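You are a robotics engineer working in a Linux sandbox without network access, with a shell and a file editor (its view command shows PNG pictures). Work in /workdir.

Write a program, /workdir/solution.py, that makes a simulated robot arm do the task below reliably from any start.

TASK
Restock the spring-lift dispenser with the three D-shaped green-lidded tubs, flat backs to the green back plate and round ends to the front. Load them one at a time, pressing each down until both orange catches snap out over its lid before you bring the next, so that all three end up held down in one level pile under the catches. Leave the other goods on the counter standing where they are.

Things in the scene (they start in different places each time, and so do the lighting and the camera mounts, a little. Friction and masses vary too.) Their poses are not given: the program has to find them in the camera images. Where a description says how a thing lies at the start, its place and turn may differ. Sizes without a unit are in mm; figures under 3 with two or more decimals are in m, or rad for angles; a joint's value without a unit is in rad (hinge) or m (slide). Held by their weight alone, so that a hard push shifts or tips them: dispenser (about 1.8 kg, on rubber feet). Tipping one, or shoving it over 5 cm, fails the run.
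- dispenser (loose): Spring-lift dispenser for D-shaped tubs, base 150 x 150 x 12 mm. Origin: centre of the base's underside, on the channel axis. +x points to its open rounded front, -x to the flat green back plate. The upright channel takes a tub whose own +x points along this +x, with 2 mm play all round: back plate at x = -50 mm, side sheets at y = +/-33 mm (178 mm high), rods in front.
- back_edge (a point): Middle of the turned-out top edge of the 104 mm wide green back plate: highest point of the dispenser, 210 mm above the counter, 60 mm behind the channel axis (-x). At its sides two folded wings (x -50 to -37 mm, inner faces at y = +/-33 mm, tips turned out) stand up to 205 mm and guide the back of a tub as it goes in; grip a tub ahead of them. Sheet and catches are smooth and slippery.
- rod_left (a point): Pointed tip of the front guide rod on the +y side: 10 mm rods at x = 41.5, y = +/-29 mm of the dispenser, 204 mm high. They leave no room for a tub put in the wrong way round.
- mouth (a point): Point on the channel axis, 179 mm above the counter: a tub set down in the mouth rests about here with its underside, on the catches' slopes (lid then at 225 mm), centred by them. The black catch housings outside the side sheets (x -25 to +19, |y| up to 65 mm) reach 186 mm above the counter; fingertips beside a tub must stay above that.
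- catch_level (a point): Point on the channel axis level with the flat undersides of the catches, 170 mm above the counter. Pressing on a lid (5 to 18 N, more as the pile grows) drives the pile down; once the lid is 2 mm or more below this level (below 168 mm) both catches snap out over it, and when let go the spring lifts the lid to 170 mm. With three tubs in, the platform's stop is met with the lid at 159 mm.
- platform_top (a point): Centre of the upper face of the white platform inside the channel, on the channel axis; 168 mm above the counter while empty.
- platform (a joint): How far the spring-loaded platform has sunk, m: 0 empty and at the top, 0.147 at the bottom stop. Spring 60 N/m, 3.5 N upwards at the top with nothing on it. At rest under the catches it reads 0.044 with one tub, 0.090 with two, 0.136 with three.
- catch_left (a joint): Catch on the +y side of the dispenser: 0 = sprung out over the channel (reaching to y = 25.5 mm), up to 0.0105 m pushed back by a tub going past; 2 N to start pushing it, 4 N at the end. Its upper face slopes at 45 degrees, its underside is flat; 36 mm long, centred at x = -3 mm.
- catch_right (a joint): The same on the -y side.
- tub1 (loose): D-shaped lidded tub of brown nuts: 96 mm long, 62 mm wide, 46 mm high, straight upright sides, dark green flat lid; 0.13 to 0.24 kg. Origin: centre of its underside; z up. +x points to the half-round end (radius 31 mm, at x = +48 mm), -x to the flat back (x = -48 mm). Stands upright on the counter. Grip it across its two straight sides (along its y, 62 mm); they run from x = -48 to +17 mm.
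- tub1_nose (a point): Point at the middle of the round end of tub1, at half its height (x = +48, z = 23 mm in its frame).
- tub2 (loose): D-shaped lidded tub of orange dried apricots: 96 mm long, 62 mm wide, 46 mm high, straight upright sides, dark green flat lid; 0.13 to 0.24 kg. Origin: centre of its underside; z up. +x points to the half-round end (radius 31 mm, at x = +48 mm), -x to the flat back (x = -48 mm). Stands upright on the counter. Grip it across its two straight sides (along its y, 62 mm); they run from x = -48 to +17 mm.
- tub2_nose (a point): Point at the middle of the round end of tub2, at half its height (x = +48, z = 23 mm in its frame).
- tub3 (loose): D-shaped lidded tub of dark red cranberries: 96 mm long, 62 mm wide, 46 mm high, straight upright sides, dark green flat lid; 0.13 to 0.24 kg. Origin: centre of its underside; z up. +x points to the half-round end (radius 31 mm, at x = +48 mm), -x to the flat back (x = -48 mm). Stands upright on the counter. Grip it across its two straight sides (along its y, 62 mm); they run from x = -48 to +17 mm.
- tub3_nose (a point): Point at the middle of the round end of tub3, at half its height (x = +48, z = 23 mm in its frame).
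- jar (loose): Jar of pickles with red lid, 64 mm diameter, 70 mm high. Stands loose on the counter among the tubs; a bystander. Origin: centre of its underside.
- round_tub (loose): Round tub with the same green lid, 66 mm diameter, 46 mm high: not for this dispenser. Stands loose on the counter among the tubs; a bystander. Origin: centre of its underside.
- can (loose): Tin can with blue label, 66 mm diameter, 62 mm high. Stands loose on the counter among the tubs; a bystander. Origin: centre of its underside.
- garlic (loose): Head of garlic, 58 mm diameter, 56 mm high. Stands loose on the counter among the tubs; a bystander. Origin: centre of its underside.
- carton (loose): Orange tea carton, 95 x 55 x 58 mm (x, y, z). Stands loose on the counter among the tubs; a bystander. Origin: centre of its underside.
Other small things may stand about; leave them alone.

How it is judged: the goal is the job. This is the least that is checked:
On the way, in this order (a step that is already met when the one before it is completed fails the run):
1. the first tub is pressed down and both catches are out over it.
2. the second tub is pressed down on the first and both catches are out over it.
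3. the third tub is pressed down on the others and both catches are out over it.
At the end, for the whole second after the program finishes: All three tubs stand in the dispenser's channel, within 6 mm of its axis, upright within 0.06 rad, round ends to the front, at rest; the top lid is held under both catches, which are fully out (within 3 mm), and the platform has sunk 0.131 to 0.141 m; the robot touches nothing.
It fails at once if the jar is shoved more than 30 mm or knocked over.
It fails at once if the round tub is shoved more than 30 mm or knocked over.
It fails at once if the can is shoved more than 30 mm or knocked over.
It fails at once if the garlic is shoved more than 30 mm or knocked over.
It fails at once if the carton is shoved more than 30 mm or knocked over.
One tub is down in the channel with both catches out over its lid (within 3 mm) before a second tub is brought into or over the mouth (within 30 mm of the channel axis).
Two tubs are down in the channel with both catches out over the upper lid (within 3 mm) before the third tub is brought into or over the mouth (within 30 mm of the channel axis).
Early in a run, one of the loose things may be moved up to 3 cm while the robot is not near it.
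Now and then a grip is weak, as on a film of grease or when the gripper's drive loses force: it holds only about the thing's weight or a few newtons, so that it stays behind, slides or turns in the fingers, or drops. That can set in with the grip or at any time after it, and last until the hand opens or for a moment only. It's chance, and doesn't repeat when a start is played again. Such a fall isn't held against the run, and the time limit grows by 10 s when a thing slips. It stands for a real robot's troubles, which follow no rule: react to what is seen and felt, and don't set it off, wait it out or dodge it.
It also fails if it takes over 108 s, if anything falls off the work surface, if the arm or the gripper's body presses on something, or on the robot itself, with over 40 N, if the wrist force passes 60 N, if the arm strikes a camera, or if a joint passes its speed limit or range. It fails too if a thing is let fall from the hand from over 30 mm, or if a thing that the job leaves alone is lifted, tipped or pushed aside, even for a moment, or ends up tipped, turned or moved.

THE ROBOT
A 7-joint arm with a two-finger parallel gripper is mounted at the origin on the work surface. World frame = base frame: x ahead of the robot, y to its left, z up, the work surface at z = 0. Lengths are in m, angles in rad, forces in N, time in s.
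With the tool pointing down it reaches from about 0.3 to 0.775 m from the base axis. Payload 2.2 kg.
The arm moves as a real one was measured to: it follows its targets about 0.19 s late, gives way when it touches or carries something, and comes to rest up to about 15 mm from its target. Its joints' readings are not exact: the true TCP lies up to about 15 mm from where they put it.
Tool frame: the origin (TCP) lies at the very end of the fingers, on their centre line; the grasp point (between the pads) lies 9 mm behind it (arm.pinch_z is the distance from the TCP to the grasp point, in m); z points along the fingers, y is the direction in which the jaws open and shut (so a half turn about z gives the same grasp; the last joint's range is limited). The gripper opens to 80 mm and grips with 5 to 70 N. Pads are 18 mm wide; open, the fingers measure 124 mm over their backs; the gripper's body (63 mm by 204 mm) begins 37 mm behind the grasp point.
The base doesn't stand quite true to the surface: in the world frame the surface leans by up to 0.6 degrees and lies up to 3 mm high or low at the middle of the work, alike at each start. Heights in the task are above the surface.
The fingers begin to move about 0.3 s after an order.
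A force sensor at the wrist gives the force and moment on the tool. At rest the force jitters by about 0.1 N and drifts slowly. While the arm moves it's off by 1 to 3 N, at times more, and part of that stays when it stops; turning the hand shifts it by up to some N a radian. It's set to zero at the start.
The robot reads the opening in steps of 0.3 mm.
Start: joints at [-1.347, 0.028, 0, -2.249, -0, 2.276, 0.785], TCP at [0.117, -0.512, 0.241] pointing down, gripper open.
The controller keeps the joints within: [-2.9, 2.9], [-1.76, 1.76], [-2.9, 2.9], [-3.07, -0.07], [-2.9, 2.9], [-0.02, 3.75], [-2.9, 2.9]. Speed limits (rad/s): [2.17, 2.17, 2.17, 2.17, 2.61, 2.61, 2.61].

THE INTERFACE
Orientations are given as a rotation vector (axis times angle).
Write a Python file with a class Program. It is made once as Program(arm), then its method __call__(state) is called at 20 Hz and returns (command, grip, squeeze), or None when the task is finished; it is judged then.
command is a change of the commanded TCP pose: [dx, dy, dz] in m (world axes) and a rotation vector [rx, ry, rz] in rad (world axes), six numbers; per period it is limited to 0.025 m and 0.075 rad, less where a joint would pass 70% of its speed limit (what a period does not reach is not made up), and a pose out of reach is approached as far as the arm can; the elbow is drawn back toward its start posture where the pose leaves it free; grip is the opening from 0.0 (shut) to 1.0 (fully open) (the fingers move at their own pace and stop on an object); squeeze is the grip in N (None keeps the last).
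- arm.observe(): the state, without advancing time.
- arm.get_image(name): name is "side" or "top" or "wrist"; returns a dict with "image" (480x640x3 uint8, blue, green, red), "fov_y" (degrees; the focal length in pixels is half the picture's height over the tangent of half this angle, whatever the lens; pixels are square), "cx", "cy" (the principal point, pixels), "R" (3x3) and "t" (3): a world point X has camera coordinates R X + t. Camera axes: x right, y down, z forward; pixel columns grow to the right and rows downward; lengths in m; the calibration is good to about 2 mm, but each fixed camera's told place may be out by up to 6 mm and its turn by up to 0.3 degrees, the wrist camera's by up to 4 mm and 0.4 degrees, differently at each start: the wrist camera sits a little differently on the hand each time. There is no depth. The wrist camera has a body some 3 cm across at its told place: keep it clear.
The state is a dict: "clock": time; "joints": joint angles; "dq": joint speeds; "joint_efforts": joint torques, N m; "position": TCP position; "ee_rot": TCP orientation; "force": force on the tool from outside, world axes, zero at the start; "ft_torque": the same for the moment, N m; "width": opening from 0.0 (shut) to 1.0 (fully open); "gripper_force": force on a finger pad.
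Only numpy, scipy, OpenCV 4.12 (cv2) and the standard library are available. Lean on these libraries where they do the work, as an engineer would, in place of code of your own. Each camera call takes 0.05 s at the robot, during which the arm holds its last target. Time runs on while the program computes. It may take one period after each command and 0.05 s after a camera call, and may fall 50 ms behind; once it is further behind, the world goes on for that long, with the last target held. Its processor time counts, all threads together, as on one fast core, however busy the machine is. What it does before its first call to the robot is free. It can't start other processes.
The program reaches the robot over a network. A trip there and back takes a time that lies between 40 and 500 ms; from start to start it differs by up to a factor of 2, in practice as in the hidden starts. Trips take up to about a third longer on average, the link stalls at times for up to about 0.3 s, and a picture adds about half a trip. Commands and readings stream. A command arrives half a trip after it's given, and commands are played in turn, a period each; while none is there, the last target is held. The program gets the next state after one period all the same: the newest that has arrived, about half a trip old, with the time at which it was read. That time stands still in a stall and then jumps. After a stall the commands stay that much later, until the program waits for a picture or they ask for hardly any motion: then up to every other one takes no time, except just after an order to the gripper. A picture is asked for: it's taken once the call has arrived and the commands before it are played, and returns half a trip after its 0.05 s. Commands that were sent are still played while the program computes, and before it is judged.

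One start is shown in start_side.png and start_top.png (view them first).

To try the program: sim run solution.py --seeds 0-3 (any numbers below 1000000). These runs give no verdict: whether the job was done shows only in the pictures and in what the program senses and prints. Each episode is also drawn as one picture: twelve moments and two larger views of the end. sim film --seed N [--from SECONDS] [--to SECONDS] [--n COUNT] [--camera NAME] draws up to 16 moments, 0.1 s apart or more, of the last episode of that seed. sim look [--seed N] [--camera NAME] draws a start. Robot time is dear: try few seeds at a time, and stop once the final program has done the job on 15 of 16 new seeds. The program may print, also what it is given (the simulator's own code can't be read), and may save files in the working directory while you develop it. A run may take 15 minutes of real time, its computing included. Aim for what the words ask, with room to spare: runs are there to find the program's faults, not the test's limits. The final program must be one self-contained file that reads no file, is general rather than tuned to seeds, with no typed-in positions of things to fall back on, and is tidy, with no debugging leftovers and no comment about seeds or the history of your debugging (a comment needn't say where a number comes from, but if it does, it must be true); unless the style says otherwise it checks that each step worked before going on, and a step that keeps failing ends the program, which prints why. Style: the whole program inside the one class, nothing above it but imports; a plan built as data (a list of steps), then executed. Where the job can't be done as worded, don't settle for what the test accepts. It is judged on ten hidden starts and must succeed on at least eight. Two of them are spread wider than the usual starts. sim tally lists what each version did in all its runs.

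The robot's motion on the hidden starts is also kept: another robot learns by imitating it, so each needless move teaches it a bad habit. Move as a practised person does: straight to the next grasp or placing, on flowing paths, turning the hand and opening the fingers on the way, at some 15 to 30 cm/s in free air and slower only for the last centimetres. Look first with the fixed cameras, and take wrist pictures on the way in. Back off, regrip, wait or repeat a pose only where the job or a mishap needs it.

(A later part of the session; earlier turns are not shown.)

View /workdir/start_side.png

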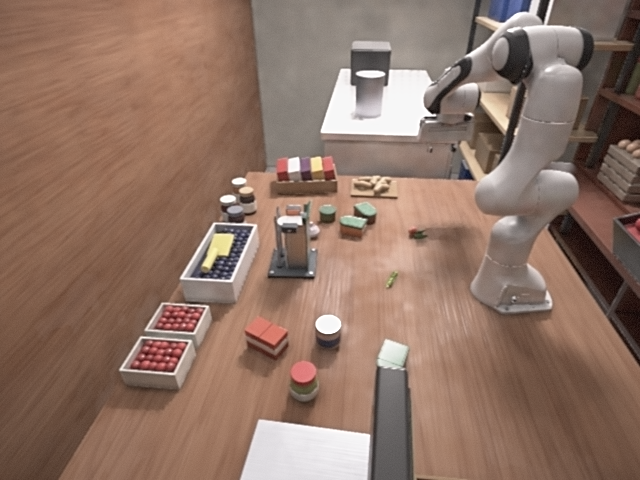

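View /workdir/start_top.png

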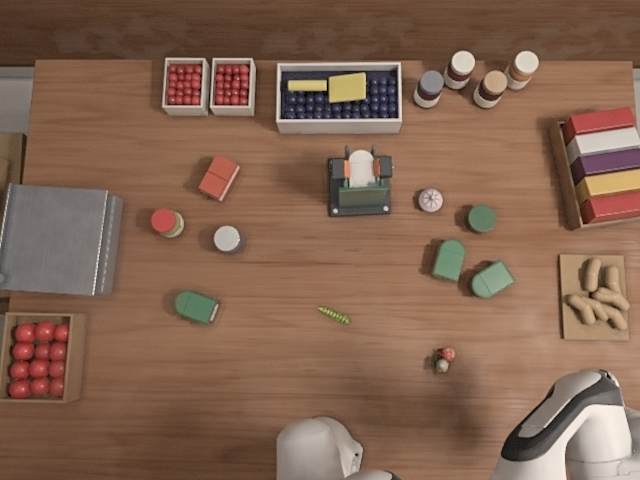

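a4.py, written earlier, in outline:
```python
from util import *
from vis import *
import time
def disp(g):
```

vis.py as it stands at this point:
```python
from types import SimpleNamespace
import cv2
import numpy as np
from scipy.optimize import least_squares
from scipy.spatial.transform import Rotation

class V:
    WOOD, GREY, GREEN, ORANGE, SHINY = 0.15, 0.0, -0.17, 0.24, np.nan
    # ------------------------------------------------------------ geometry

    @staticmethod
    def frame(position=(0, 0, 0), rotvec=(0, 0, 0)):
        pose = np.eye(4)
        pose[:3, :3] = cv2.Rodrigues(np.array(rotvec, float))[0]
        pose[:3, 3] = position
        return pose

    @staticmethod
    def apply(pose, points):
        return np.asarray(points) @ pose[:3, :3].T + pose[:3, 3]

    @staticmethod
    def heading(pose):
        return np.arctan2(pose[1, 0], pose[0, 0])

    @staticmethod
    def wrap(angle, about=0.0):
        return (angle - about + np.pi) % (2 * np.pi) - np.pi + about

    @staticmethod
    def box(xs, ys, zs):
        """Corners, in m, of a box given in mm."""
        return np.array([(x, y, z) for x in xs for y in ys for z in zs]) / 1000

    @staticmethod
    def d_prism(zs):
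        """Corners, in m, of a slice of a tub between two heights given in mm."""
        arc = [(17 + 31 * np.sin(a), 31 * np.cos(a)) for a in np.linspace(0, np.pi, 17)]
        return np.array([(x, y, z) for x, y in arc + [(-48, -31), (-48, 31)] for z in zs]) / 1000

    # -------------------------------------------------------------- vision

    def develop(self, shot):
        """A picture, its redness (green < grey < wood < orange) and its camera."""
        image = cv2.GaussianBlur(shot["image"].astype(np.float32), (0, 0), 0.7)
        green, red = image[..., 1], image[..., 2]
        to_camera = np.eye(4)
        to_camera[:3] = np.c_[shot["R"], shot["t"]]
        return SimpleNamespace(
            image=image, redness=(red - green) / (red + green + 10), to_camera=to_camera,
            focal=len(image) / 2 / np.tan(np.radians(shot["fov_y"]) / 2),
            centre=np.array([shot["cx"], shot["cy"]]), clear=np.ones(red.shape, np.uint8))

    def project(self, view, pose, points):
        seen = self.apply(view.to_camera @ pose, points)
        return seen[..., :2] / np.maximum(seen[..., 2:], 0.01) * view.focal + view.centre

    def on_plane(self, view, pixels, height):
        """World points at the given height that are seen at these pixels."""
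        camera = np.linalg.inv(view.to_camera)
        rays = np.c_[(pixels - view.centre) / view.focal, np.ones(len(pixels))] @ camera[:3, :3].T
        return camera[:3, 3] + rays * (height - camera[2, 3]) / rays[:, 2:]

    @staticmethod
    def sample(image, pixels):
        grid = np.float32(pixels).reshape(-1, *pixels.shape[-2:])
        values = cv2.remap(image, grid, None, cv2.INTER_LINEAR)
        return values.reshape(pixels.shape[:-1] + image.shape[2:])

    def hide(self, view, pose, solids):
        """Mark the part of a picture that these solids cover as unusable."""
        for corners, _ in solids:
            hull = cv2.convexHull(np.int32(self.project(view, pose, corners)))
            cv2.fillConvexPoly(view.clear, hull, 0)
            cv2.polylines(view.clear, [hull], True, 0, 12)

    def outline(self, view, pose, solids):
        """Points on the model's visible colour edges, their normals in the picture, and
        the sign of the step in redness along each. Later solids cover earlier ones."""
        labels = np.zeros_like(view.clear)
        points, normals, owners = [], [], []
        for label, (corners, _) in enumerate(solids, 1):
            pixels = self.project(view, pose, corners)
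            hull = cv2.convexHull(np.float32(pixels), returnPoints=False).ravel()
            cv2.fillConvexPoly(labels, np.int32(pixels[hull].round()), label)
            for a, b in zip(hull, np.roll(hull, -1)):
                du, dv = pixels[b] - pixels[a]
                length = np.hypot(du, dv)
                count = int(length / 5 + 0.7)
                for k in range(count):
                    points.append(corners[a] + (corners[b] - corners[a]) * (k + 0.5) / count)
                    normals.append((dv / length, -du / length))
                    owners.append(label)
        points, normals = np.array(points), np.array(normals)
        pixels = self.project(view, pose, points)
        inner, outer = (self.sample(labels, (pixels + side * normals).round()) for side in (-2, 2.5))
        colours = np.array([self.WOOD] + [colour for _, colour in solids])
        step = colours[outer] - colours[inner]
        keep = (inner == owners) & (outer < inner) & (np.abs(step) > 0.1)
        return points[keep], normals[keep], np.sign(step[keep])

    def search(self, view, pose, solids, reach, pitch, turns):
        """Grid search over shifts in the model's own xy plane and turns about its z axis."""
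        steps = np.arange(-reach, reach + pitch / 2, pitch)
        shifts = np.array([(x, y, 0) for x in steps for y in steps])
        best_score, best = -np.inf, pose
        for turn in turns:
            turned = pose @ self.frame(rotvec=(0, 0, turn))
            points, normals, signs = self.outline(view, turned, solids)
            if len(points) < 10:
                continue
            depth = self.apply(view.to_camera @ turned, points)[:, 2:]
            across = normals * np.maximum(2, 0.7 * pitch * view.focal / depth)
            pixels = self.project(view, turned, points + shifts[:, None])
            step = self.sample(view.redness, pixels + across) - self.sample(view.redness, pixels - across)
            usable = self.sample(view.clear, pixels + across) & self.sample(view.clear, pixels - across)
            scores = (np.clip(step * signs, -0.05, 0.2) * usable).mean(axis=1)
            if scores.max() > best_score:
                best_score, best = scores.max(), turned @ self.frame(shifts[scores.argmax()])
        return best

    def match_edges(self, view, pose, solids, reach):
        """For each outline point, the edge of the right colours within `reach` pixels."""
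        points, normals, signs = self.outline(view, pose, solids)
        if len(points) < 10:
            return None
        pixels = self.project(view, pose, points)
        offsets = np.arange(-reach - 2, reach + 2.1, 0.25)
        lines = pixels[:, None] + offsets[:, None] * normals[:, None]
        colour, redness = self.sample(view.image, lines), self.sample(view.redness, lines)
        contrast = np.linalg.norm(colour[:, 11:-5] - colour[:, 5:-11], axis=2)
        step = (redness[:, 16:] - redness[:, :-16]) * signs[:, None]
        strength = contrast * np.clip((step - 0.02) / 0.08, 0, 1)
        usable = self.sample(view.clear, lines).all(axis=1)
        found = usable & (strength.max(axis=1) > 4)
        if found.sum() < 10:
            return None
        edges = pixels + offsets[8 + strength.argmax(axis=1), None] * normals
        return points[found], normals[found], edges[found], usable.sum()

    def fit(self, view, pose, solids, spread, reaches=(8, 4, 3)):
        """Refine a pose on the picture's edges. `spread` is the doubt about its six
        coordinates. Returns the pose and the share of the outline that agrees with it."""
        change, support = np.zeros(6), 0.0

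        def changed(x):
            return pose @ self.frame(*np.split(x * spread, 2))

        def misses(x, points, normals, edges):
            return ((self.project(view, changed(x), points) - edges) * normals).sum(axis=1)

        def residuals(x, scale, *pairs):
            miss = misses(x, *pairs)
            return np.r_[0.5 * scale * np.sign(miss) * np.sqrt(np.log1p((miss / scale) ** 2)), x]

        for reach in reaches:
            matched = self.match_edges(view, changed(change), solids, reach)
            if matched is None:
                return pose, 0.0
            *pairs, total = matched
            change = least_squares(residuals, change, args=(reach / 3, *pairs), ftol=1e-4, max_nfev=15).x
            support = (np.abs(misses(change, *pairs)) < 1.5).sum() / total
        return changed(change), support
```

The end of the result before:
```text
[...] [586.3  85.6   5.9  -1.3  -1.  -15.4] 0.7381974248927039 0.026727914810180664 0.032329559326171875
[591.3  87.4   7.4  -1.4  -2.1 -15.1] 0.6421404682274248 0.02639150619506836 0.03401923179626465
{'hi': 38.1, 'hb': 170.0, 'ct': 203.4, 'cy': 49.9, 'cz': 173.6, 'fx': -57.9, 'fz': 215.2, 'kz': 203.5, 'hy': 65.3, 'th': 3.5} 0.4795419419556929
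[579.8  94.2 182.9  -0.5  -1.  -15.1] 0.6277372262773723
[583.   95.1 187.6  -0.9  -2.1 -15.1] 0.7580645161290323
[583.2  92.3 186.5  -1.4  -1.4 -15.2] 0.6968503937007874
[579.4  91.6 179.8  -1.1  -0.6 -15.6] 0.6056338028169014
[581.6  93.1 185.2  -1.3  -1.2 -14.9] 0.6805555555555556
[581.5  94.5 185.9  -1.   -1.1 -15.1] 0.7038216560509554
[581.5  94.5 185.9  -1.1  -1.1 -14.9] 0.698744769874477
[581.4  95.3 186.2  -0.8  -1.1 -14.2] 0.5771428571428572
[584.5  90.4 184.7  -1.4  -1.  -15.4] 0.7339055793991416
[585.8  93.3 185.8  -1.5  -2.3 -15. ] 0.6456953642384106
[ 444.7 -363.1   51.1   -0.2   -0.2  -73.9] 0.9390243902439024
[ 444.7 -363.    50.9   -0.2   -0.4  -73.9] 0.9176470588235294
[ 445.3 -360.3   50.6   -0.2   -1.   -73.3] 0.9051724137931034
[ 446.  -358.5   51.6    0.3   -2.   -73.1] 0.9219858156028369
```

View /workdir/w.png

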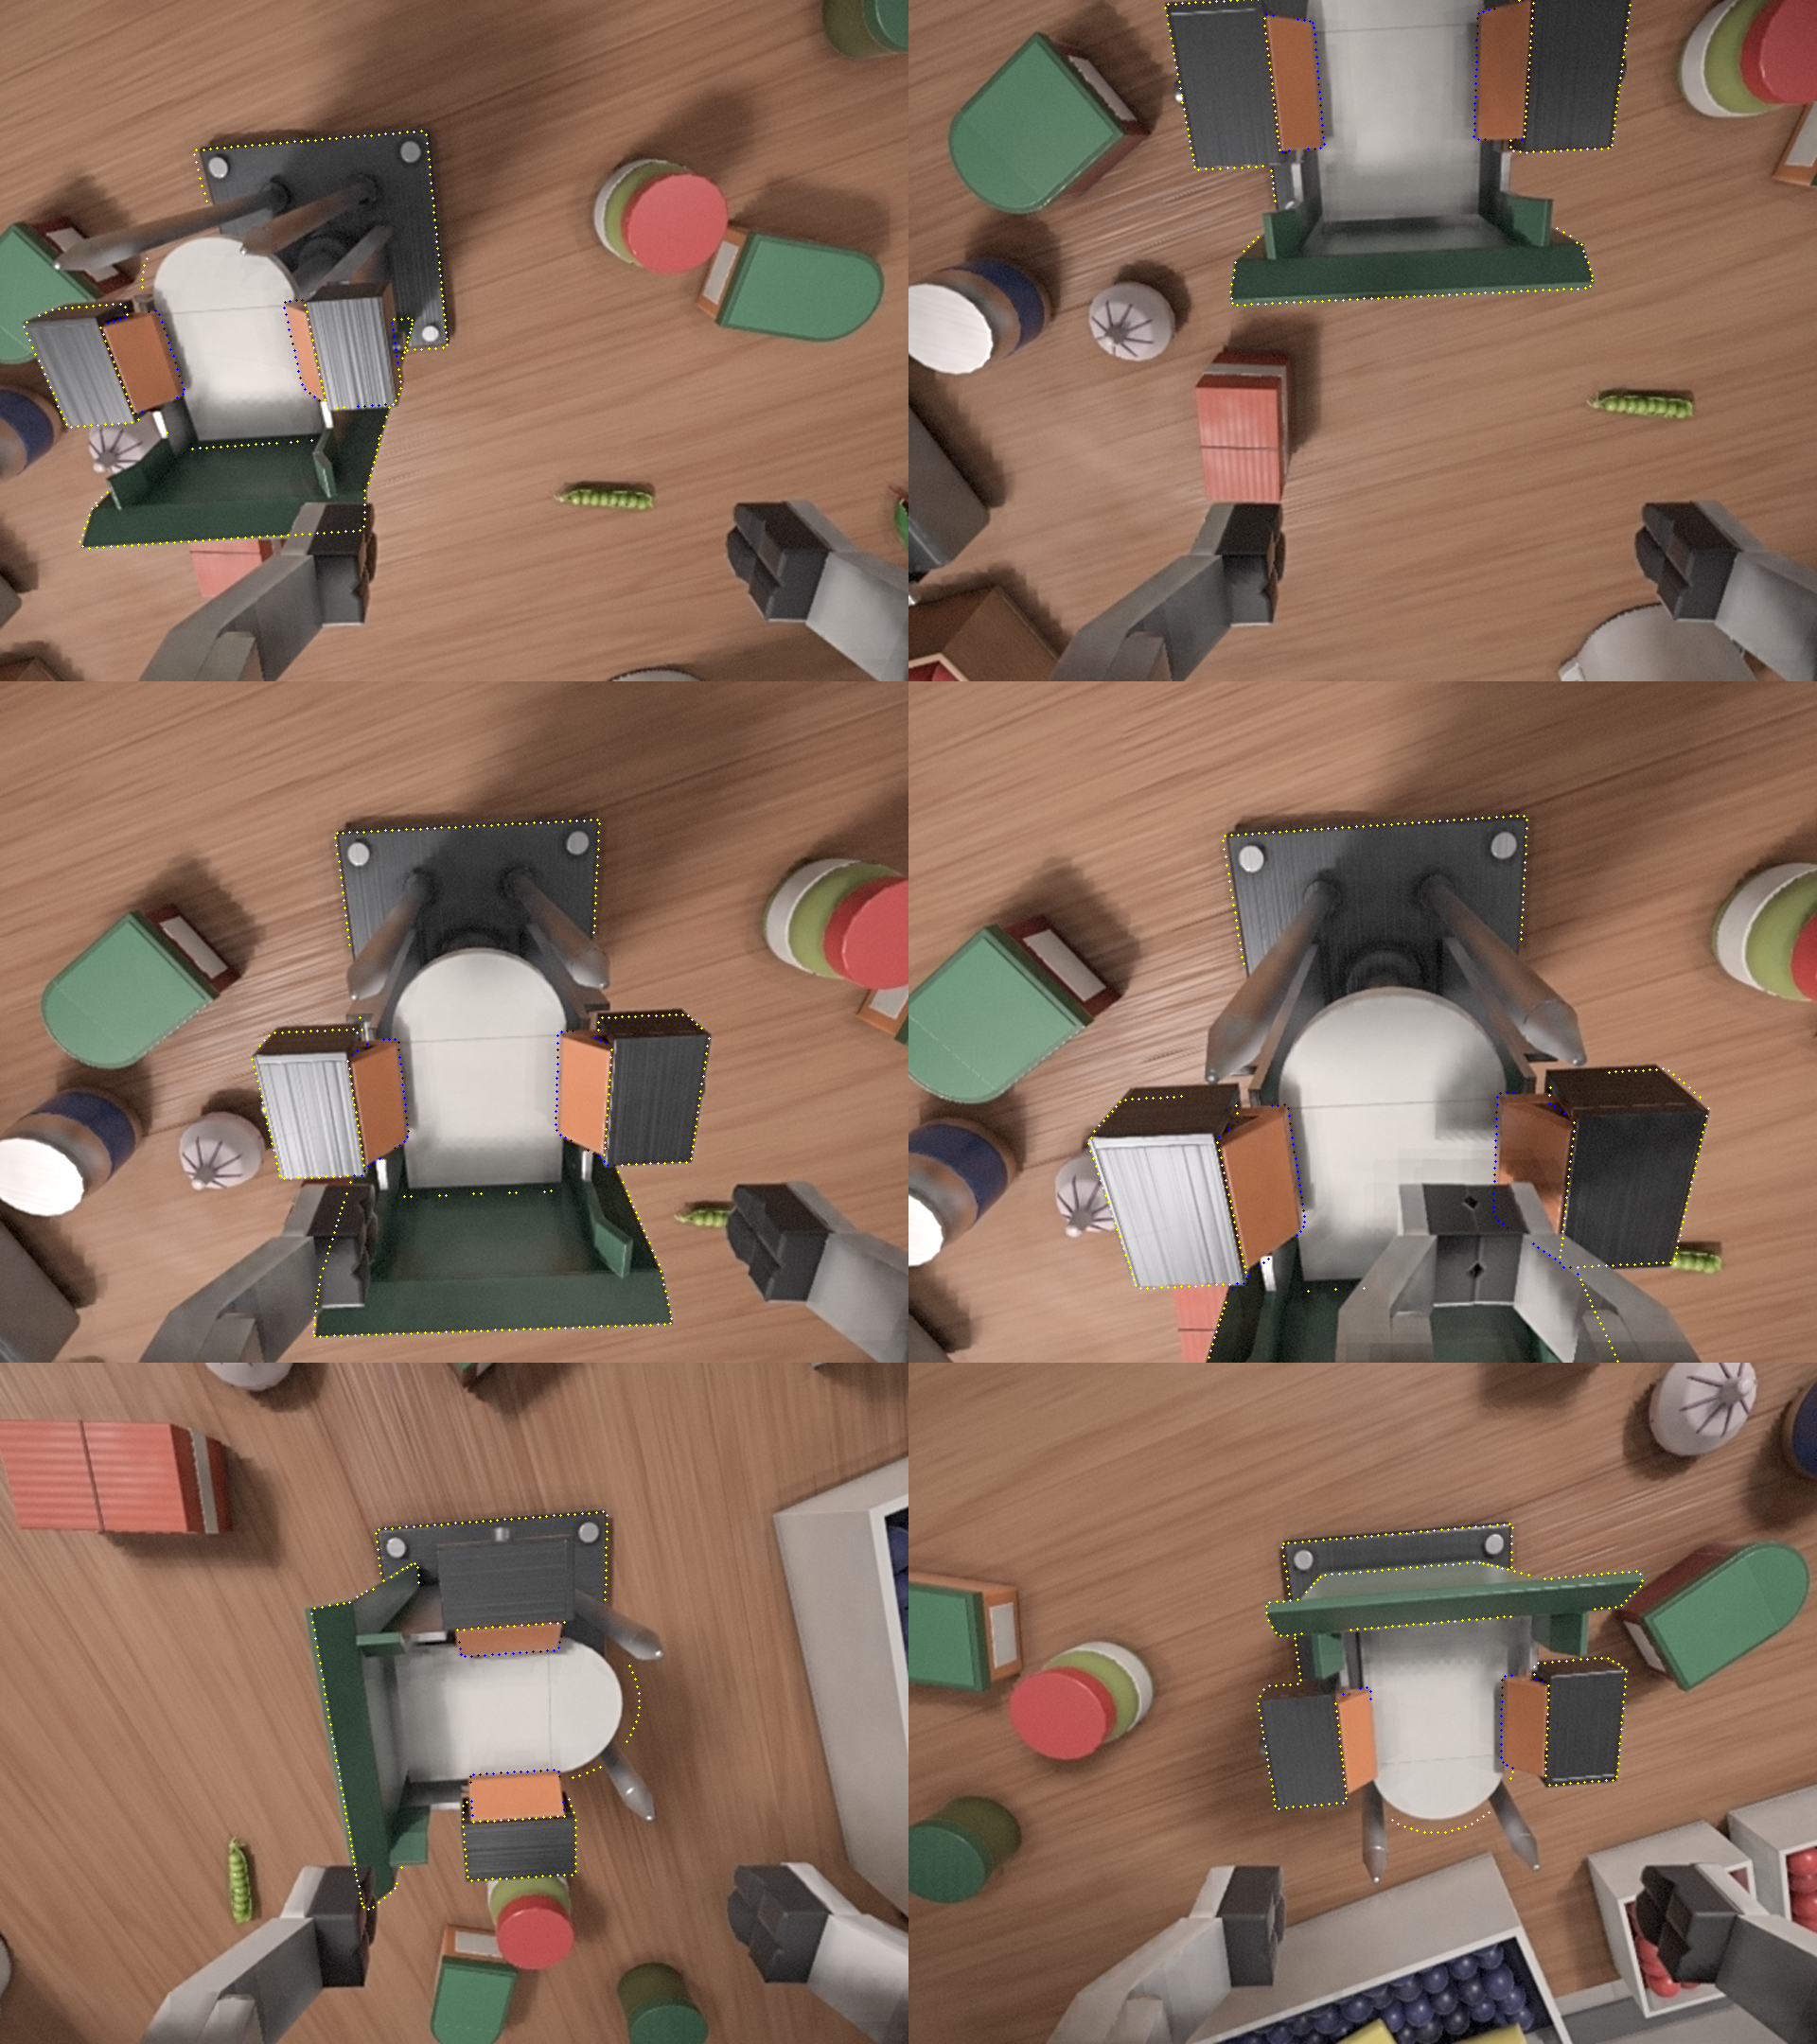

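```bash
cd /workdir; cat > a5.py <<'E'
from a4 import *
G=dict(hi=38,hb=165,cz=173,fx=-59.5,fz=211,kz=200,hy=65,th=2.5,bw=75,bz=1,pw=52,hf=19,hk=-25,ci=25.5,cf=15,ck=-21,pt=3)
def disp(g):
    w=(-g['pw'],g['pw']);hx=(g['hk'],g['hf']);cx=(g['ck'],g['cf']);px=(-50-g['pt'],-50)
    S=[(b((-g['bw'],g['bw']),(-g['bw'],g['bw']),(g['bz'],12)),0),(b(px,w,(12,168)),v.GREEN),(b((-50,20),(-36,36),(12,168)),np.nan),(v.d_prism((164,170)),np.nan),(b((-25,19),(-31,31),(168,)),0),
       (b(px,w,(168,g['kz'])),v.GREEN)]
    for s in(1,-1):
        S+=[(b(hx,(s*g['hi'],s*g['hy']),(g['hb'],186)),0),
            (np.r_[b(cx,(s*g['ci'],),(170,g['cz'])),b(cx,(s*37.5,),(170,185))],v.ORANGE),
            (b(hx,(s*g['hi'],s*g['hy']),(186,)),0),
            (b((37,46),(s*24,s*34),(12,204)),np.nan),(b((-50,-37),(s*33,s*42),(178,205)),np.nan)]
    S+=[(np.r_[b(px,w,(g['kz'],)),b((g['fx'],),w,(g['fz'],)),b((g['fx']-g['th'],),w,(g['fz']-2,))],v.GREEN)]
    return S
L,I=load('f0')
sp=np.array([.02,.02,.01,.03,.03,.1])
for k,fs,dy in [(0,1,0),(-.02,1,0),(-.04,1,0),(.02,1,0),(0,1.02,0),(0,.98,0),(0,1,6),(0,1,-6)]:
  print('---',k,fs,dy)
  C=[dict(c,image=cv2.undistort(c['image'],np.array([[foc(c),0,c['cx']],[0,foc(c),c['cy']],[0,0,1]]),np.array([k,0,0,0.]))) for c in I[6:]]
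  views=[v.develop(c) for c in C];poses=[]
  for vw in views:
    vw.focal*=fs;vw.centre[1]+=dy
    vw.clear[345:,90:275]=0;vw.clear[345:,500:]=0
    if vw is views[6] or vw is views[7]: vw.clear[345:,290:]=0
    p=v.search(vw,v.frame((.575,.087,.003),(0,0,-.27)),disp(G),.03,.005,(0,))
    p,s=v.fit(vw,p,disp(G),sp,(12,8,4,3));poses.append(p)
  G2,poses=bundle(disp,G,views,poses,sp,.7)
  print(np.array([v.fit(vw,p,disp(G2),sp)[1] for vw,p in zip(views,poses)]).round(2),np.array([show(p@v.frame((0,0,.179)))[2] for p in poses]))
  if (k,fs,dy)==(0,1,0):
    for vw,p in zip(views,poses): print(show(p@v.frame((0,0,.179))))
    grid([overlay(v,C[i],views[i],[(poses[i],disp(G2))],1.5) for i in (2,3,5,7)],2)
E
python3 a5.py
```

View /workdir/w.png

```text
--- 0 1 0
{'hi': 37.7, 'hb': 166.5, 'cz': 174.4, 'fx': -58.8, 'fz': 214.1, 'kz': 204.1, 'hy': 64.9, 'th': 1.5, 'bw': 73.5, 'bz': 2.1, 'pw': 51.7, 'hf': 18.8, 'hk': -24.5, 'ci': 25.7, 'cf': 15.7, 'ck': -21.2, 'pt': 0.9} 0.4550624322195489
[0.73 0.78 0.82 0.72 0.81 0.81 0.75 0.45 0.81 0.7 ] [185.1 188.  188.  185.6 186.7 186.7 186.7 187.1 186.8 187.1]
[579.6  93.1 185.1  -0.8  -1.4 -15.3]
[582.8  95.2 188.   -0.5  -0.4 -15.3]
[583.7  93.3 188.   -1.2  -1.9 -15.1]
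[581.3  92.  185.6  -1.4  -1.  -15.3]
[581.3  93.3 186.7  -1.3  -1.8 -14.8]
[580.5  94.9 186.7  -1.2  -2.  -14.7]
[581.4  94.6 186.7  -1.2  -1.6 -14.8]
[590.3  93.2 187.1  -1.2   1.4 -14.1]
[584.3  91.6 186.8  -1.1  -1.2 -15.2]
[584.8  93.4 187.1  -1.5  -2.1 -14.9]
--- -0.02 1 0
{'hi': 37.5, 'hb': 165.6, 'cz': 173.8, 'fx': -58.6, 'fz': 214.4, 'kz': 204.3, 'hy': 64.8, 'th': 2.0, 'bw': 73.4, 'bz': 1.4, 'pw': 51.5, 'hf': 18.3, 'hk': -24.8, 'ci': 25.6, 'cf': 15.1, 'ck': -21.6, 'pt': 0.8} 0.45610222446048637
[0.69 0.7  0.79 0.74 0.78 0.76 0.76 0.44 0.79 0.75] [188.  189.9 191.3 186.8 187.8 187.7 187.6 188.2 187.7 188. ]
--- -0.04 1 0
{'hi': 37.0, 'hb': 168.7, 'cz': 173.4, 'fx': -57.6, 'fz': 213.0, 'kz': 203.8, 'hy': 64.0, 'th': 3.3, 'bw': 73.0, 'bz': 0.9, 'pw': 51.0, 'hf': 17.3, 'hk': -24.8, 'ci': 25.2, 'cf': 14.4, 'ck': -21.8, 'pt': 0.1} 0.46898748943967855
[0.69 0.87 0.79 0.74 0.76 0.69 0.73 0.47 0.74 0.75] [192.6 193.5 196.1 189.5 190.4 189.9 189.9 190.1 190.  190.6]
--- 0.02 1 0
{'hi': 37.2, 'hb': 167.4, 'cz': 175.4, 'fx': -58.4, 'fz': 213.1, 'kz': 203.8, 'hy': 63.9, 'th': 1.7, 'bw': 73.0, 'bz': 2.2, 'pw': 51.0, 'hf': 18.2, 'hk': -24.4, 'ci': 25.5, 'cf': 15.1, 'ck': -21.3, 'pt': 1.3} 0.45629846735426666
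[0.71 0.81 0.75 0.72 0.78 0.83 0.74 0.68 0.81 0.69] [184.5 189.  186.5 187.4 188.6 188.  188.  187.2 188.3 188.8]
--- 0 1.02 0
{'hi': 37.3, 'hb': 167.1, 'cz': 174.2, 'fx': -58.2, 'fz': 214.0, 'kz': 203.7, 'hy': 64.2, 'th': 2.3, 'bw': 72.4, 'bz': 1.7, 'pw': 51.2, 'hf': 18.1, 'hk': -24.6, 'ci': 25.5, 'cf': 15.2, 'ck': -21.3, 'pt': 0.9} 0.46331938366399533
[0.74 0.76 0.79 0.73 0.79 0.8  0.72 0.67 0.8  0.72] [183.1 187.  186.3 183.6 184.9 185.3 185.3 185.6 184.7 185.5]
--- 0 0.98 0
{'hi': 37.6, 'hb': 167.0, 'cz': 174.6, 'fx': -59.2, 'fz': 213.9, 'kz': 204.1, 'hy': 64.8, 'th': 1.2, 'bw': 74.1, 'bz': 2.4, 'pw': 51.6, 'hf': 18.6, 'hk': -24.7, 'ci': 25.7, 'cf': 15.4, 'ck': -21.4, 'pt': 1.5} 0.455146806559708
[0.73 0.82 0.81 0.74 0.82 0.81 0.76 0.41 0.79 0.71] [188.4 191.  191.2 189.8 190.3 189.7 189.7 189.2 190.4 190.6]
--- 0 1 6
{'hi': 37.5, 'hb': 168.9, 'cz': 174.4, 'fx': -58.1, 'fz': 214.8, 'kz': 204.2, 'hy': 64.6, 'th': 2.3, 'bw': 72.9, 'bz': 1.6, 'pw': 51.2, 'hf': 18.6, 'hk': -24.8, 'ci': 25.6, 'cf': 15.1, 'ck': -21.4, 'pt': 1.1} 0.4503704536470043
[0.73 0.78 0.8  0.76 0.79 0.81 0.73 0.44 0.81 0.72] [185.  187.9 187.6 185.5 186.7 186.5 186.4 187.  186.5 186.6]
--- 0 1 -6
{'hi': 37.4, 'hb': 167.3, 'cz': 174.6, 'fx': -58.3, 'fz': 213.4, 'kz': 203.4, 'hy': 64.3, 'th': 2.2, 'bw': 73.5, 'bz': 2.4, 'pw': 51.3, 'hf': 18.2, 'hk': -24.4, 'ci': 25.6, 'cf': 15.5, 'ck': -21.2, 'pt': 1.3} 0.4646795924327732
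[0.73 0.77 0.82 0.74 0.8  0.82 0.74 0.7  0.77 0.71] [186.9 190.4 190.1 188.2 189.  188.7 188.7 188.2 188.8 189.7]
```

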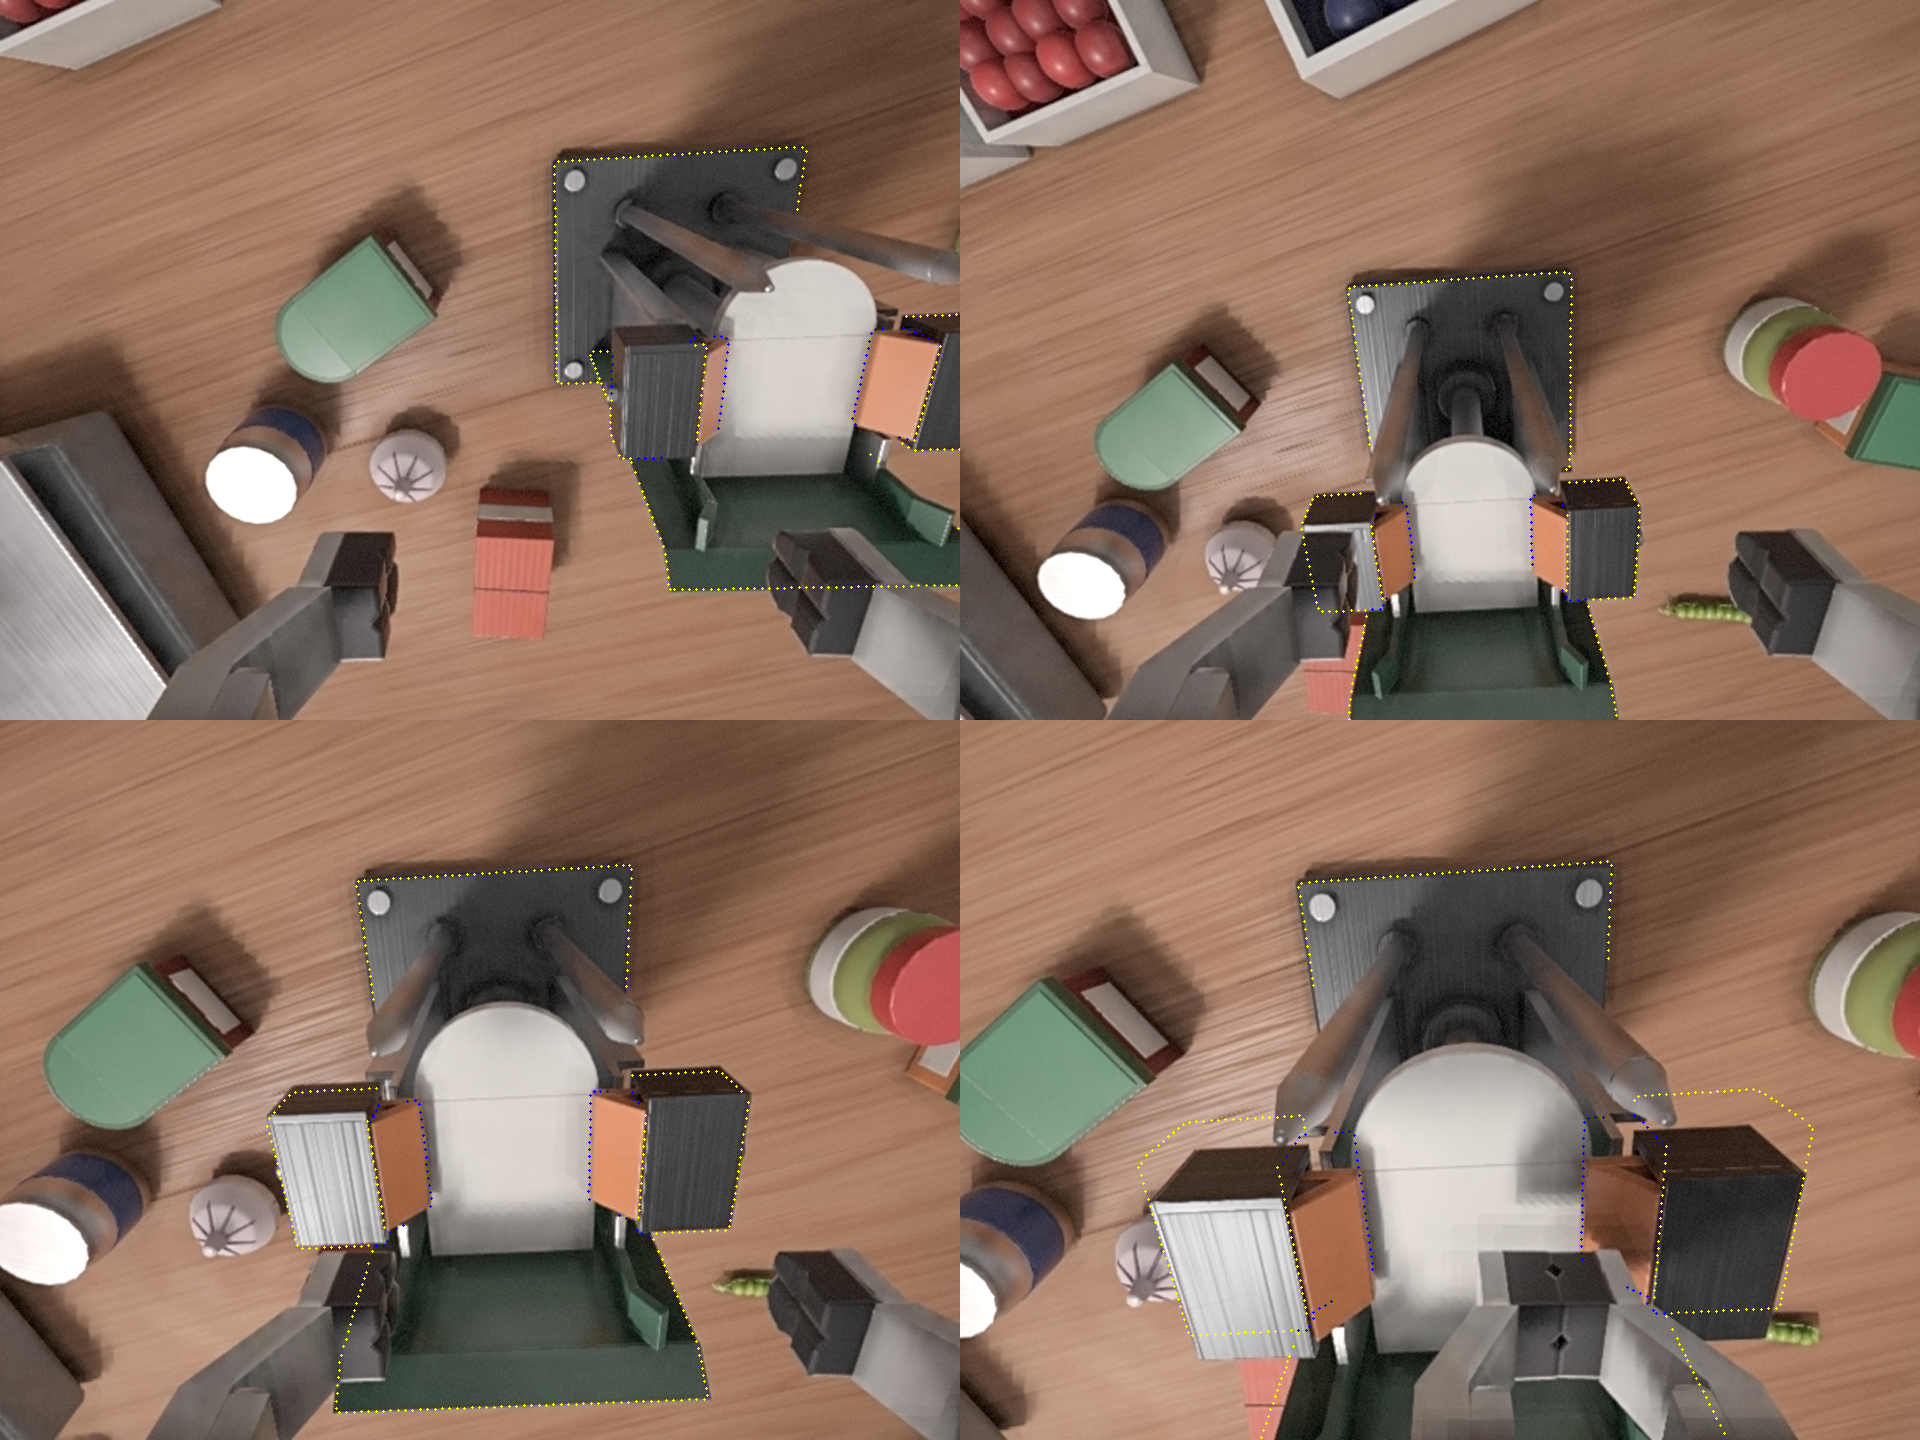

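```bash
cd /workdir; python3 - <<'E'
s=open('vis.py').read()
s=s.replace("strength = contrast * np.clip((step - 0.02) / 0.08, 0, 1)","strength = contrast * cv2.dilate(np.clip((step - 0.02) / 0.06, 0, 1), np.ones((1, 11)))")
open('vis.py','w').write(s)
s=open('a5.py').read()
s=s.replace("[(0,1,0),(-.02,1,0),(-.04,1,0),(.02,1,0),(0,1.02,0),(0,.98,0),(0,1,6),(0,1,-6)]","[(0,1,0)]")
s=s.replace("p=v.search(vw,v.frame((.575,.087,.003),(0,0,-.27)),disp(G),.03,.005,(0,))","top=[(c,np.nan if i<2 else k) for i,(c,k) in enumerate(disp(G))];p=v.search(vw,v.frame((.575,.087,.003),(0,0,-.27)),top,.03,.005,(0,));p,s=v.fit(vw,p,top,sp*[1,1,1,.1,.1,1],(12,6))")
open('a5.py','w').write(s)
E
python3 a5.py
cat > a6.py <<'E'
from a4 import *
G=dict(px=8.5,pz=-17,t0=12,t1=14,i1=7.5,o1=15,z2=-36,o2=26,i2=18,x2=10.5,pi=0)
d=load('p0');s=d['state'];tool=v.frame(s['position'],s['ee_rot']);cam=np.linalg.inv(v.develop(d['wrist']).to_camera@tool)[:3,3]
def fing(g,h=40):
    S=[]
    for s in(1,-1):
        y=lambda *a:[s*(h+k) for k in a];x=(-g['px'],g['px'])
        S+=[(np.r_[b(x,y(g['pi'],g['t0']),(0,)),b(x,y(g['pi'],g['t1']),(g['pz'],))]-cam,0),(np.r_[b(x,y(g['i1'],g['o1']),(g['pz'],)),b((-g['x2'],g['x2']),y(g['i2'],g['o2']),(g['z2'],))]-cam,0),(b((-g['x2'],g['x2']),y(g['i2']-3,g['o2']),(g['z2'],-50))-cam,0)]
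    return S
D=[load(f'p{i}') for i in range(16)];views=[v.develop(d['wrist']) for d in D];sp=np.array([.003]*3+[.003]*3)
p0=tool@v.frame(cam);poses=[]
for vw in views:
    vw.clear[465:]=0
    poses.append(v.fit(vw,v.search(vw,p0,fing(G),.007,.001,(0,)),fing(G),sp,(8,6,4))[0])
for i in range(2): G,poses=bundle(fing,G,views,poses,sp*[1,1,1,.1,.1,.1],.5)
X=np.array([np.r_[show(np.linalg.inv(p0)@p),v.fit(vw,p,fing(G),sp)[1]] for vw,p in zip(views,poses)]);print(X,X.mean(0))
grid([overlay(v,D[i]['wrist'],views[i],[(poses[i],fing(G))],3)[1020:,270:] for i in range(3)],1)
E
python3 a6.py
```

View /workdir/w.png

```text
--- 0 1 0
{'hi': 37.0, 'hb': 166.4, 'cz': 174.8, 'fx': -59.0, 'fz': 213.1, 'kz': 203.9, 'hy': 64.4, 'th': 1.8, 'bw': 73.2, 'bz': 2.4, 'pw': 51.4, 'hf': 18.5, 'hk': -24.3, 'ci': 25.5, 'cf': 15.3, 'ck': -20.9, 'pt': 0.6} 0.45478917139326513
[0.72 0.75 0.77 0.82 0.76 0.82 0.68 0.65 0.75 0.72] [186.3 189.8 189.1 186.9 188.4 188.5 187.9 187.4 188.7 188.7]
[579.9  92.1 186.3  -0.6  -1.1 -15.4]
[582.6  95.4 189.8  -0.6  -0.3 -15.2]
[584.3  93.8 189.1  -1.2  -1.6 -15.2]
[582.   91.8 186.9  -1.4  -0.8 -15.1]
[582.4  93.  188.4  -1.1  -1.4 -15.1]
[582.3  94.5 188.5  -1.1  -1.3 -14.8]
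[573.9  96.6 187.9  -1.1  -2.8 -14.7]
[581.6  95.5 187.4  -1.   -1.4 -14.8]
[584.4  92.4 188.7  -1.   -1.1 -15.1]
[584.8  93.2 188.7  -1.5  -1.7 -15.3]
{'px': 8.3, 'pz': -15.6, 't0': 14.2, 't1': 14.5, 'i1': 6.9, 'o1': 15.7, 'z2': -34.1, 'o2': 23.5, 'i2': 19.4, 'x2': 12.1, 'pi': 0.1} 0.4398386791199249
{'px': 8.3, 'pz': -15.1, 't0': 14.4, 't1': 14.5, 'i1': 6.9, 'o1': 15.7, 'z2': -33.8, 'o2': 23.3, 'i2': 20.0, 'x2': 12.5, 'pi': 0.1} 0.421258692283212
[[-1.1     1.2    -4.5     0.2     0.     -0.2     0.7444]
 [-0.6    -3.     -3.9     0.      0.     -0.1     0.7778]
 [-2.1    -0.2    -2.9    -0.1     0.      0.1     0.5852]
 [ 1.3    -0.4    -5.1     0.2     0.     -0.2     0.6714]
 [ 1.5    -0.1    -0.4     0.1     0.     -0.1     0.6424]
 [ 3.3     0.3    -1.4     0.      0.     -0.1     0.6556]
 [ 1.      1.     -6.      0.1     0.     -0.1     0.7239]
 [ 1.1    -1.7    -4.4     0.1     0.     -0.1     0.7887]
 [ 0.1    -2.     -4.3    -0.2     0.      0.1     0.6312]
 [ 0.7     1.1    -4.4     0.1     0.1    -0.1     0.6214]
 [-1.8    -2.8    -1.5     0.1     0.1    -0.1     0.8252]
 [-2.3     0.3    -2.4    -0.      0.1     0.      0.7313]
 [ 2.4    -0.6    -5.6     0.      0.     -0.      0.9007]
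 [ 1.1     1.1    -5.3    -0.1     0.      0.      0.5217]
 [-0.9     0.5    -4.2     0.1     0.1    -0.1     0.7015]
 [ 1.8    -4.     -5.5     0.1     0.     -0.1     0.7534]] [ 0.3438 -0.5812 -3.8625  0.0437  0.025  -0.0687  0.7047]
```

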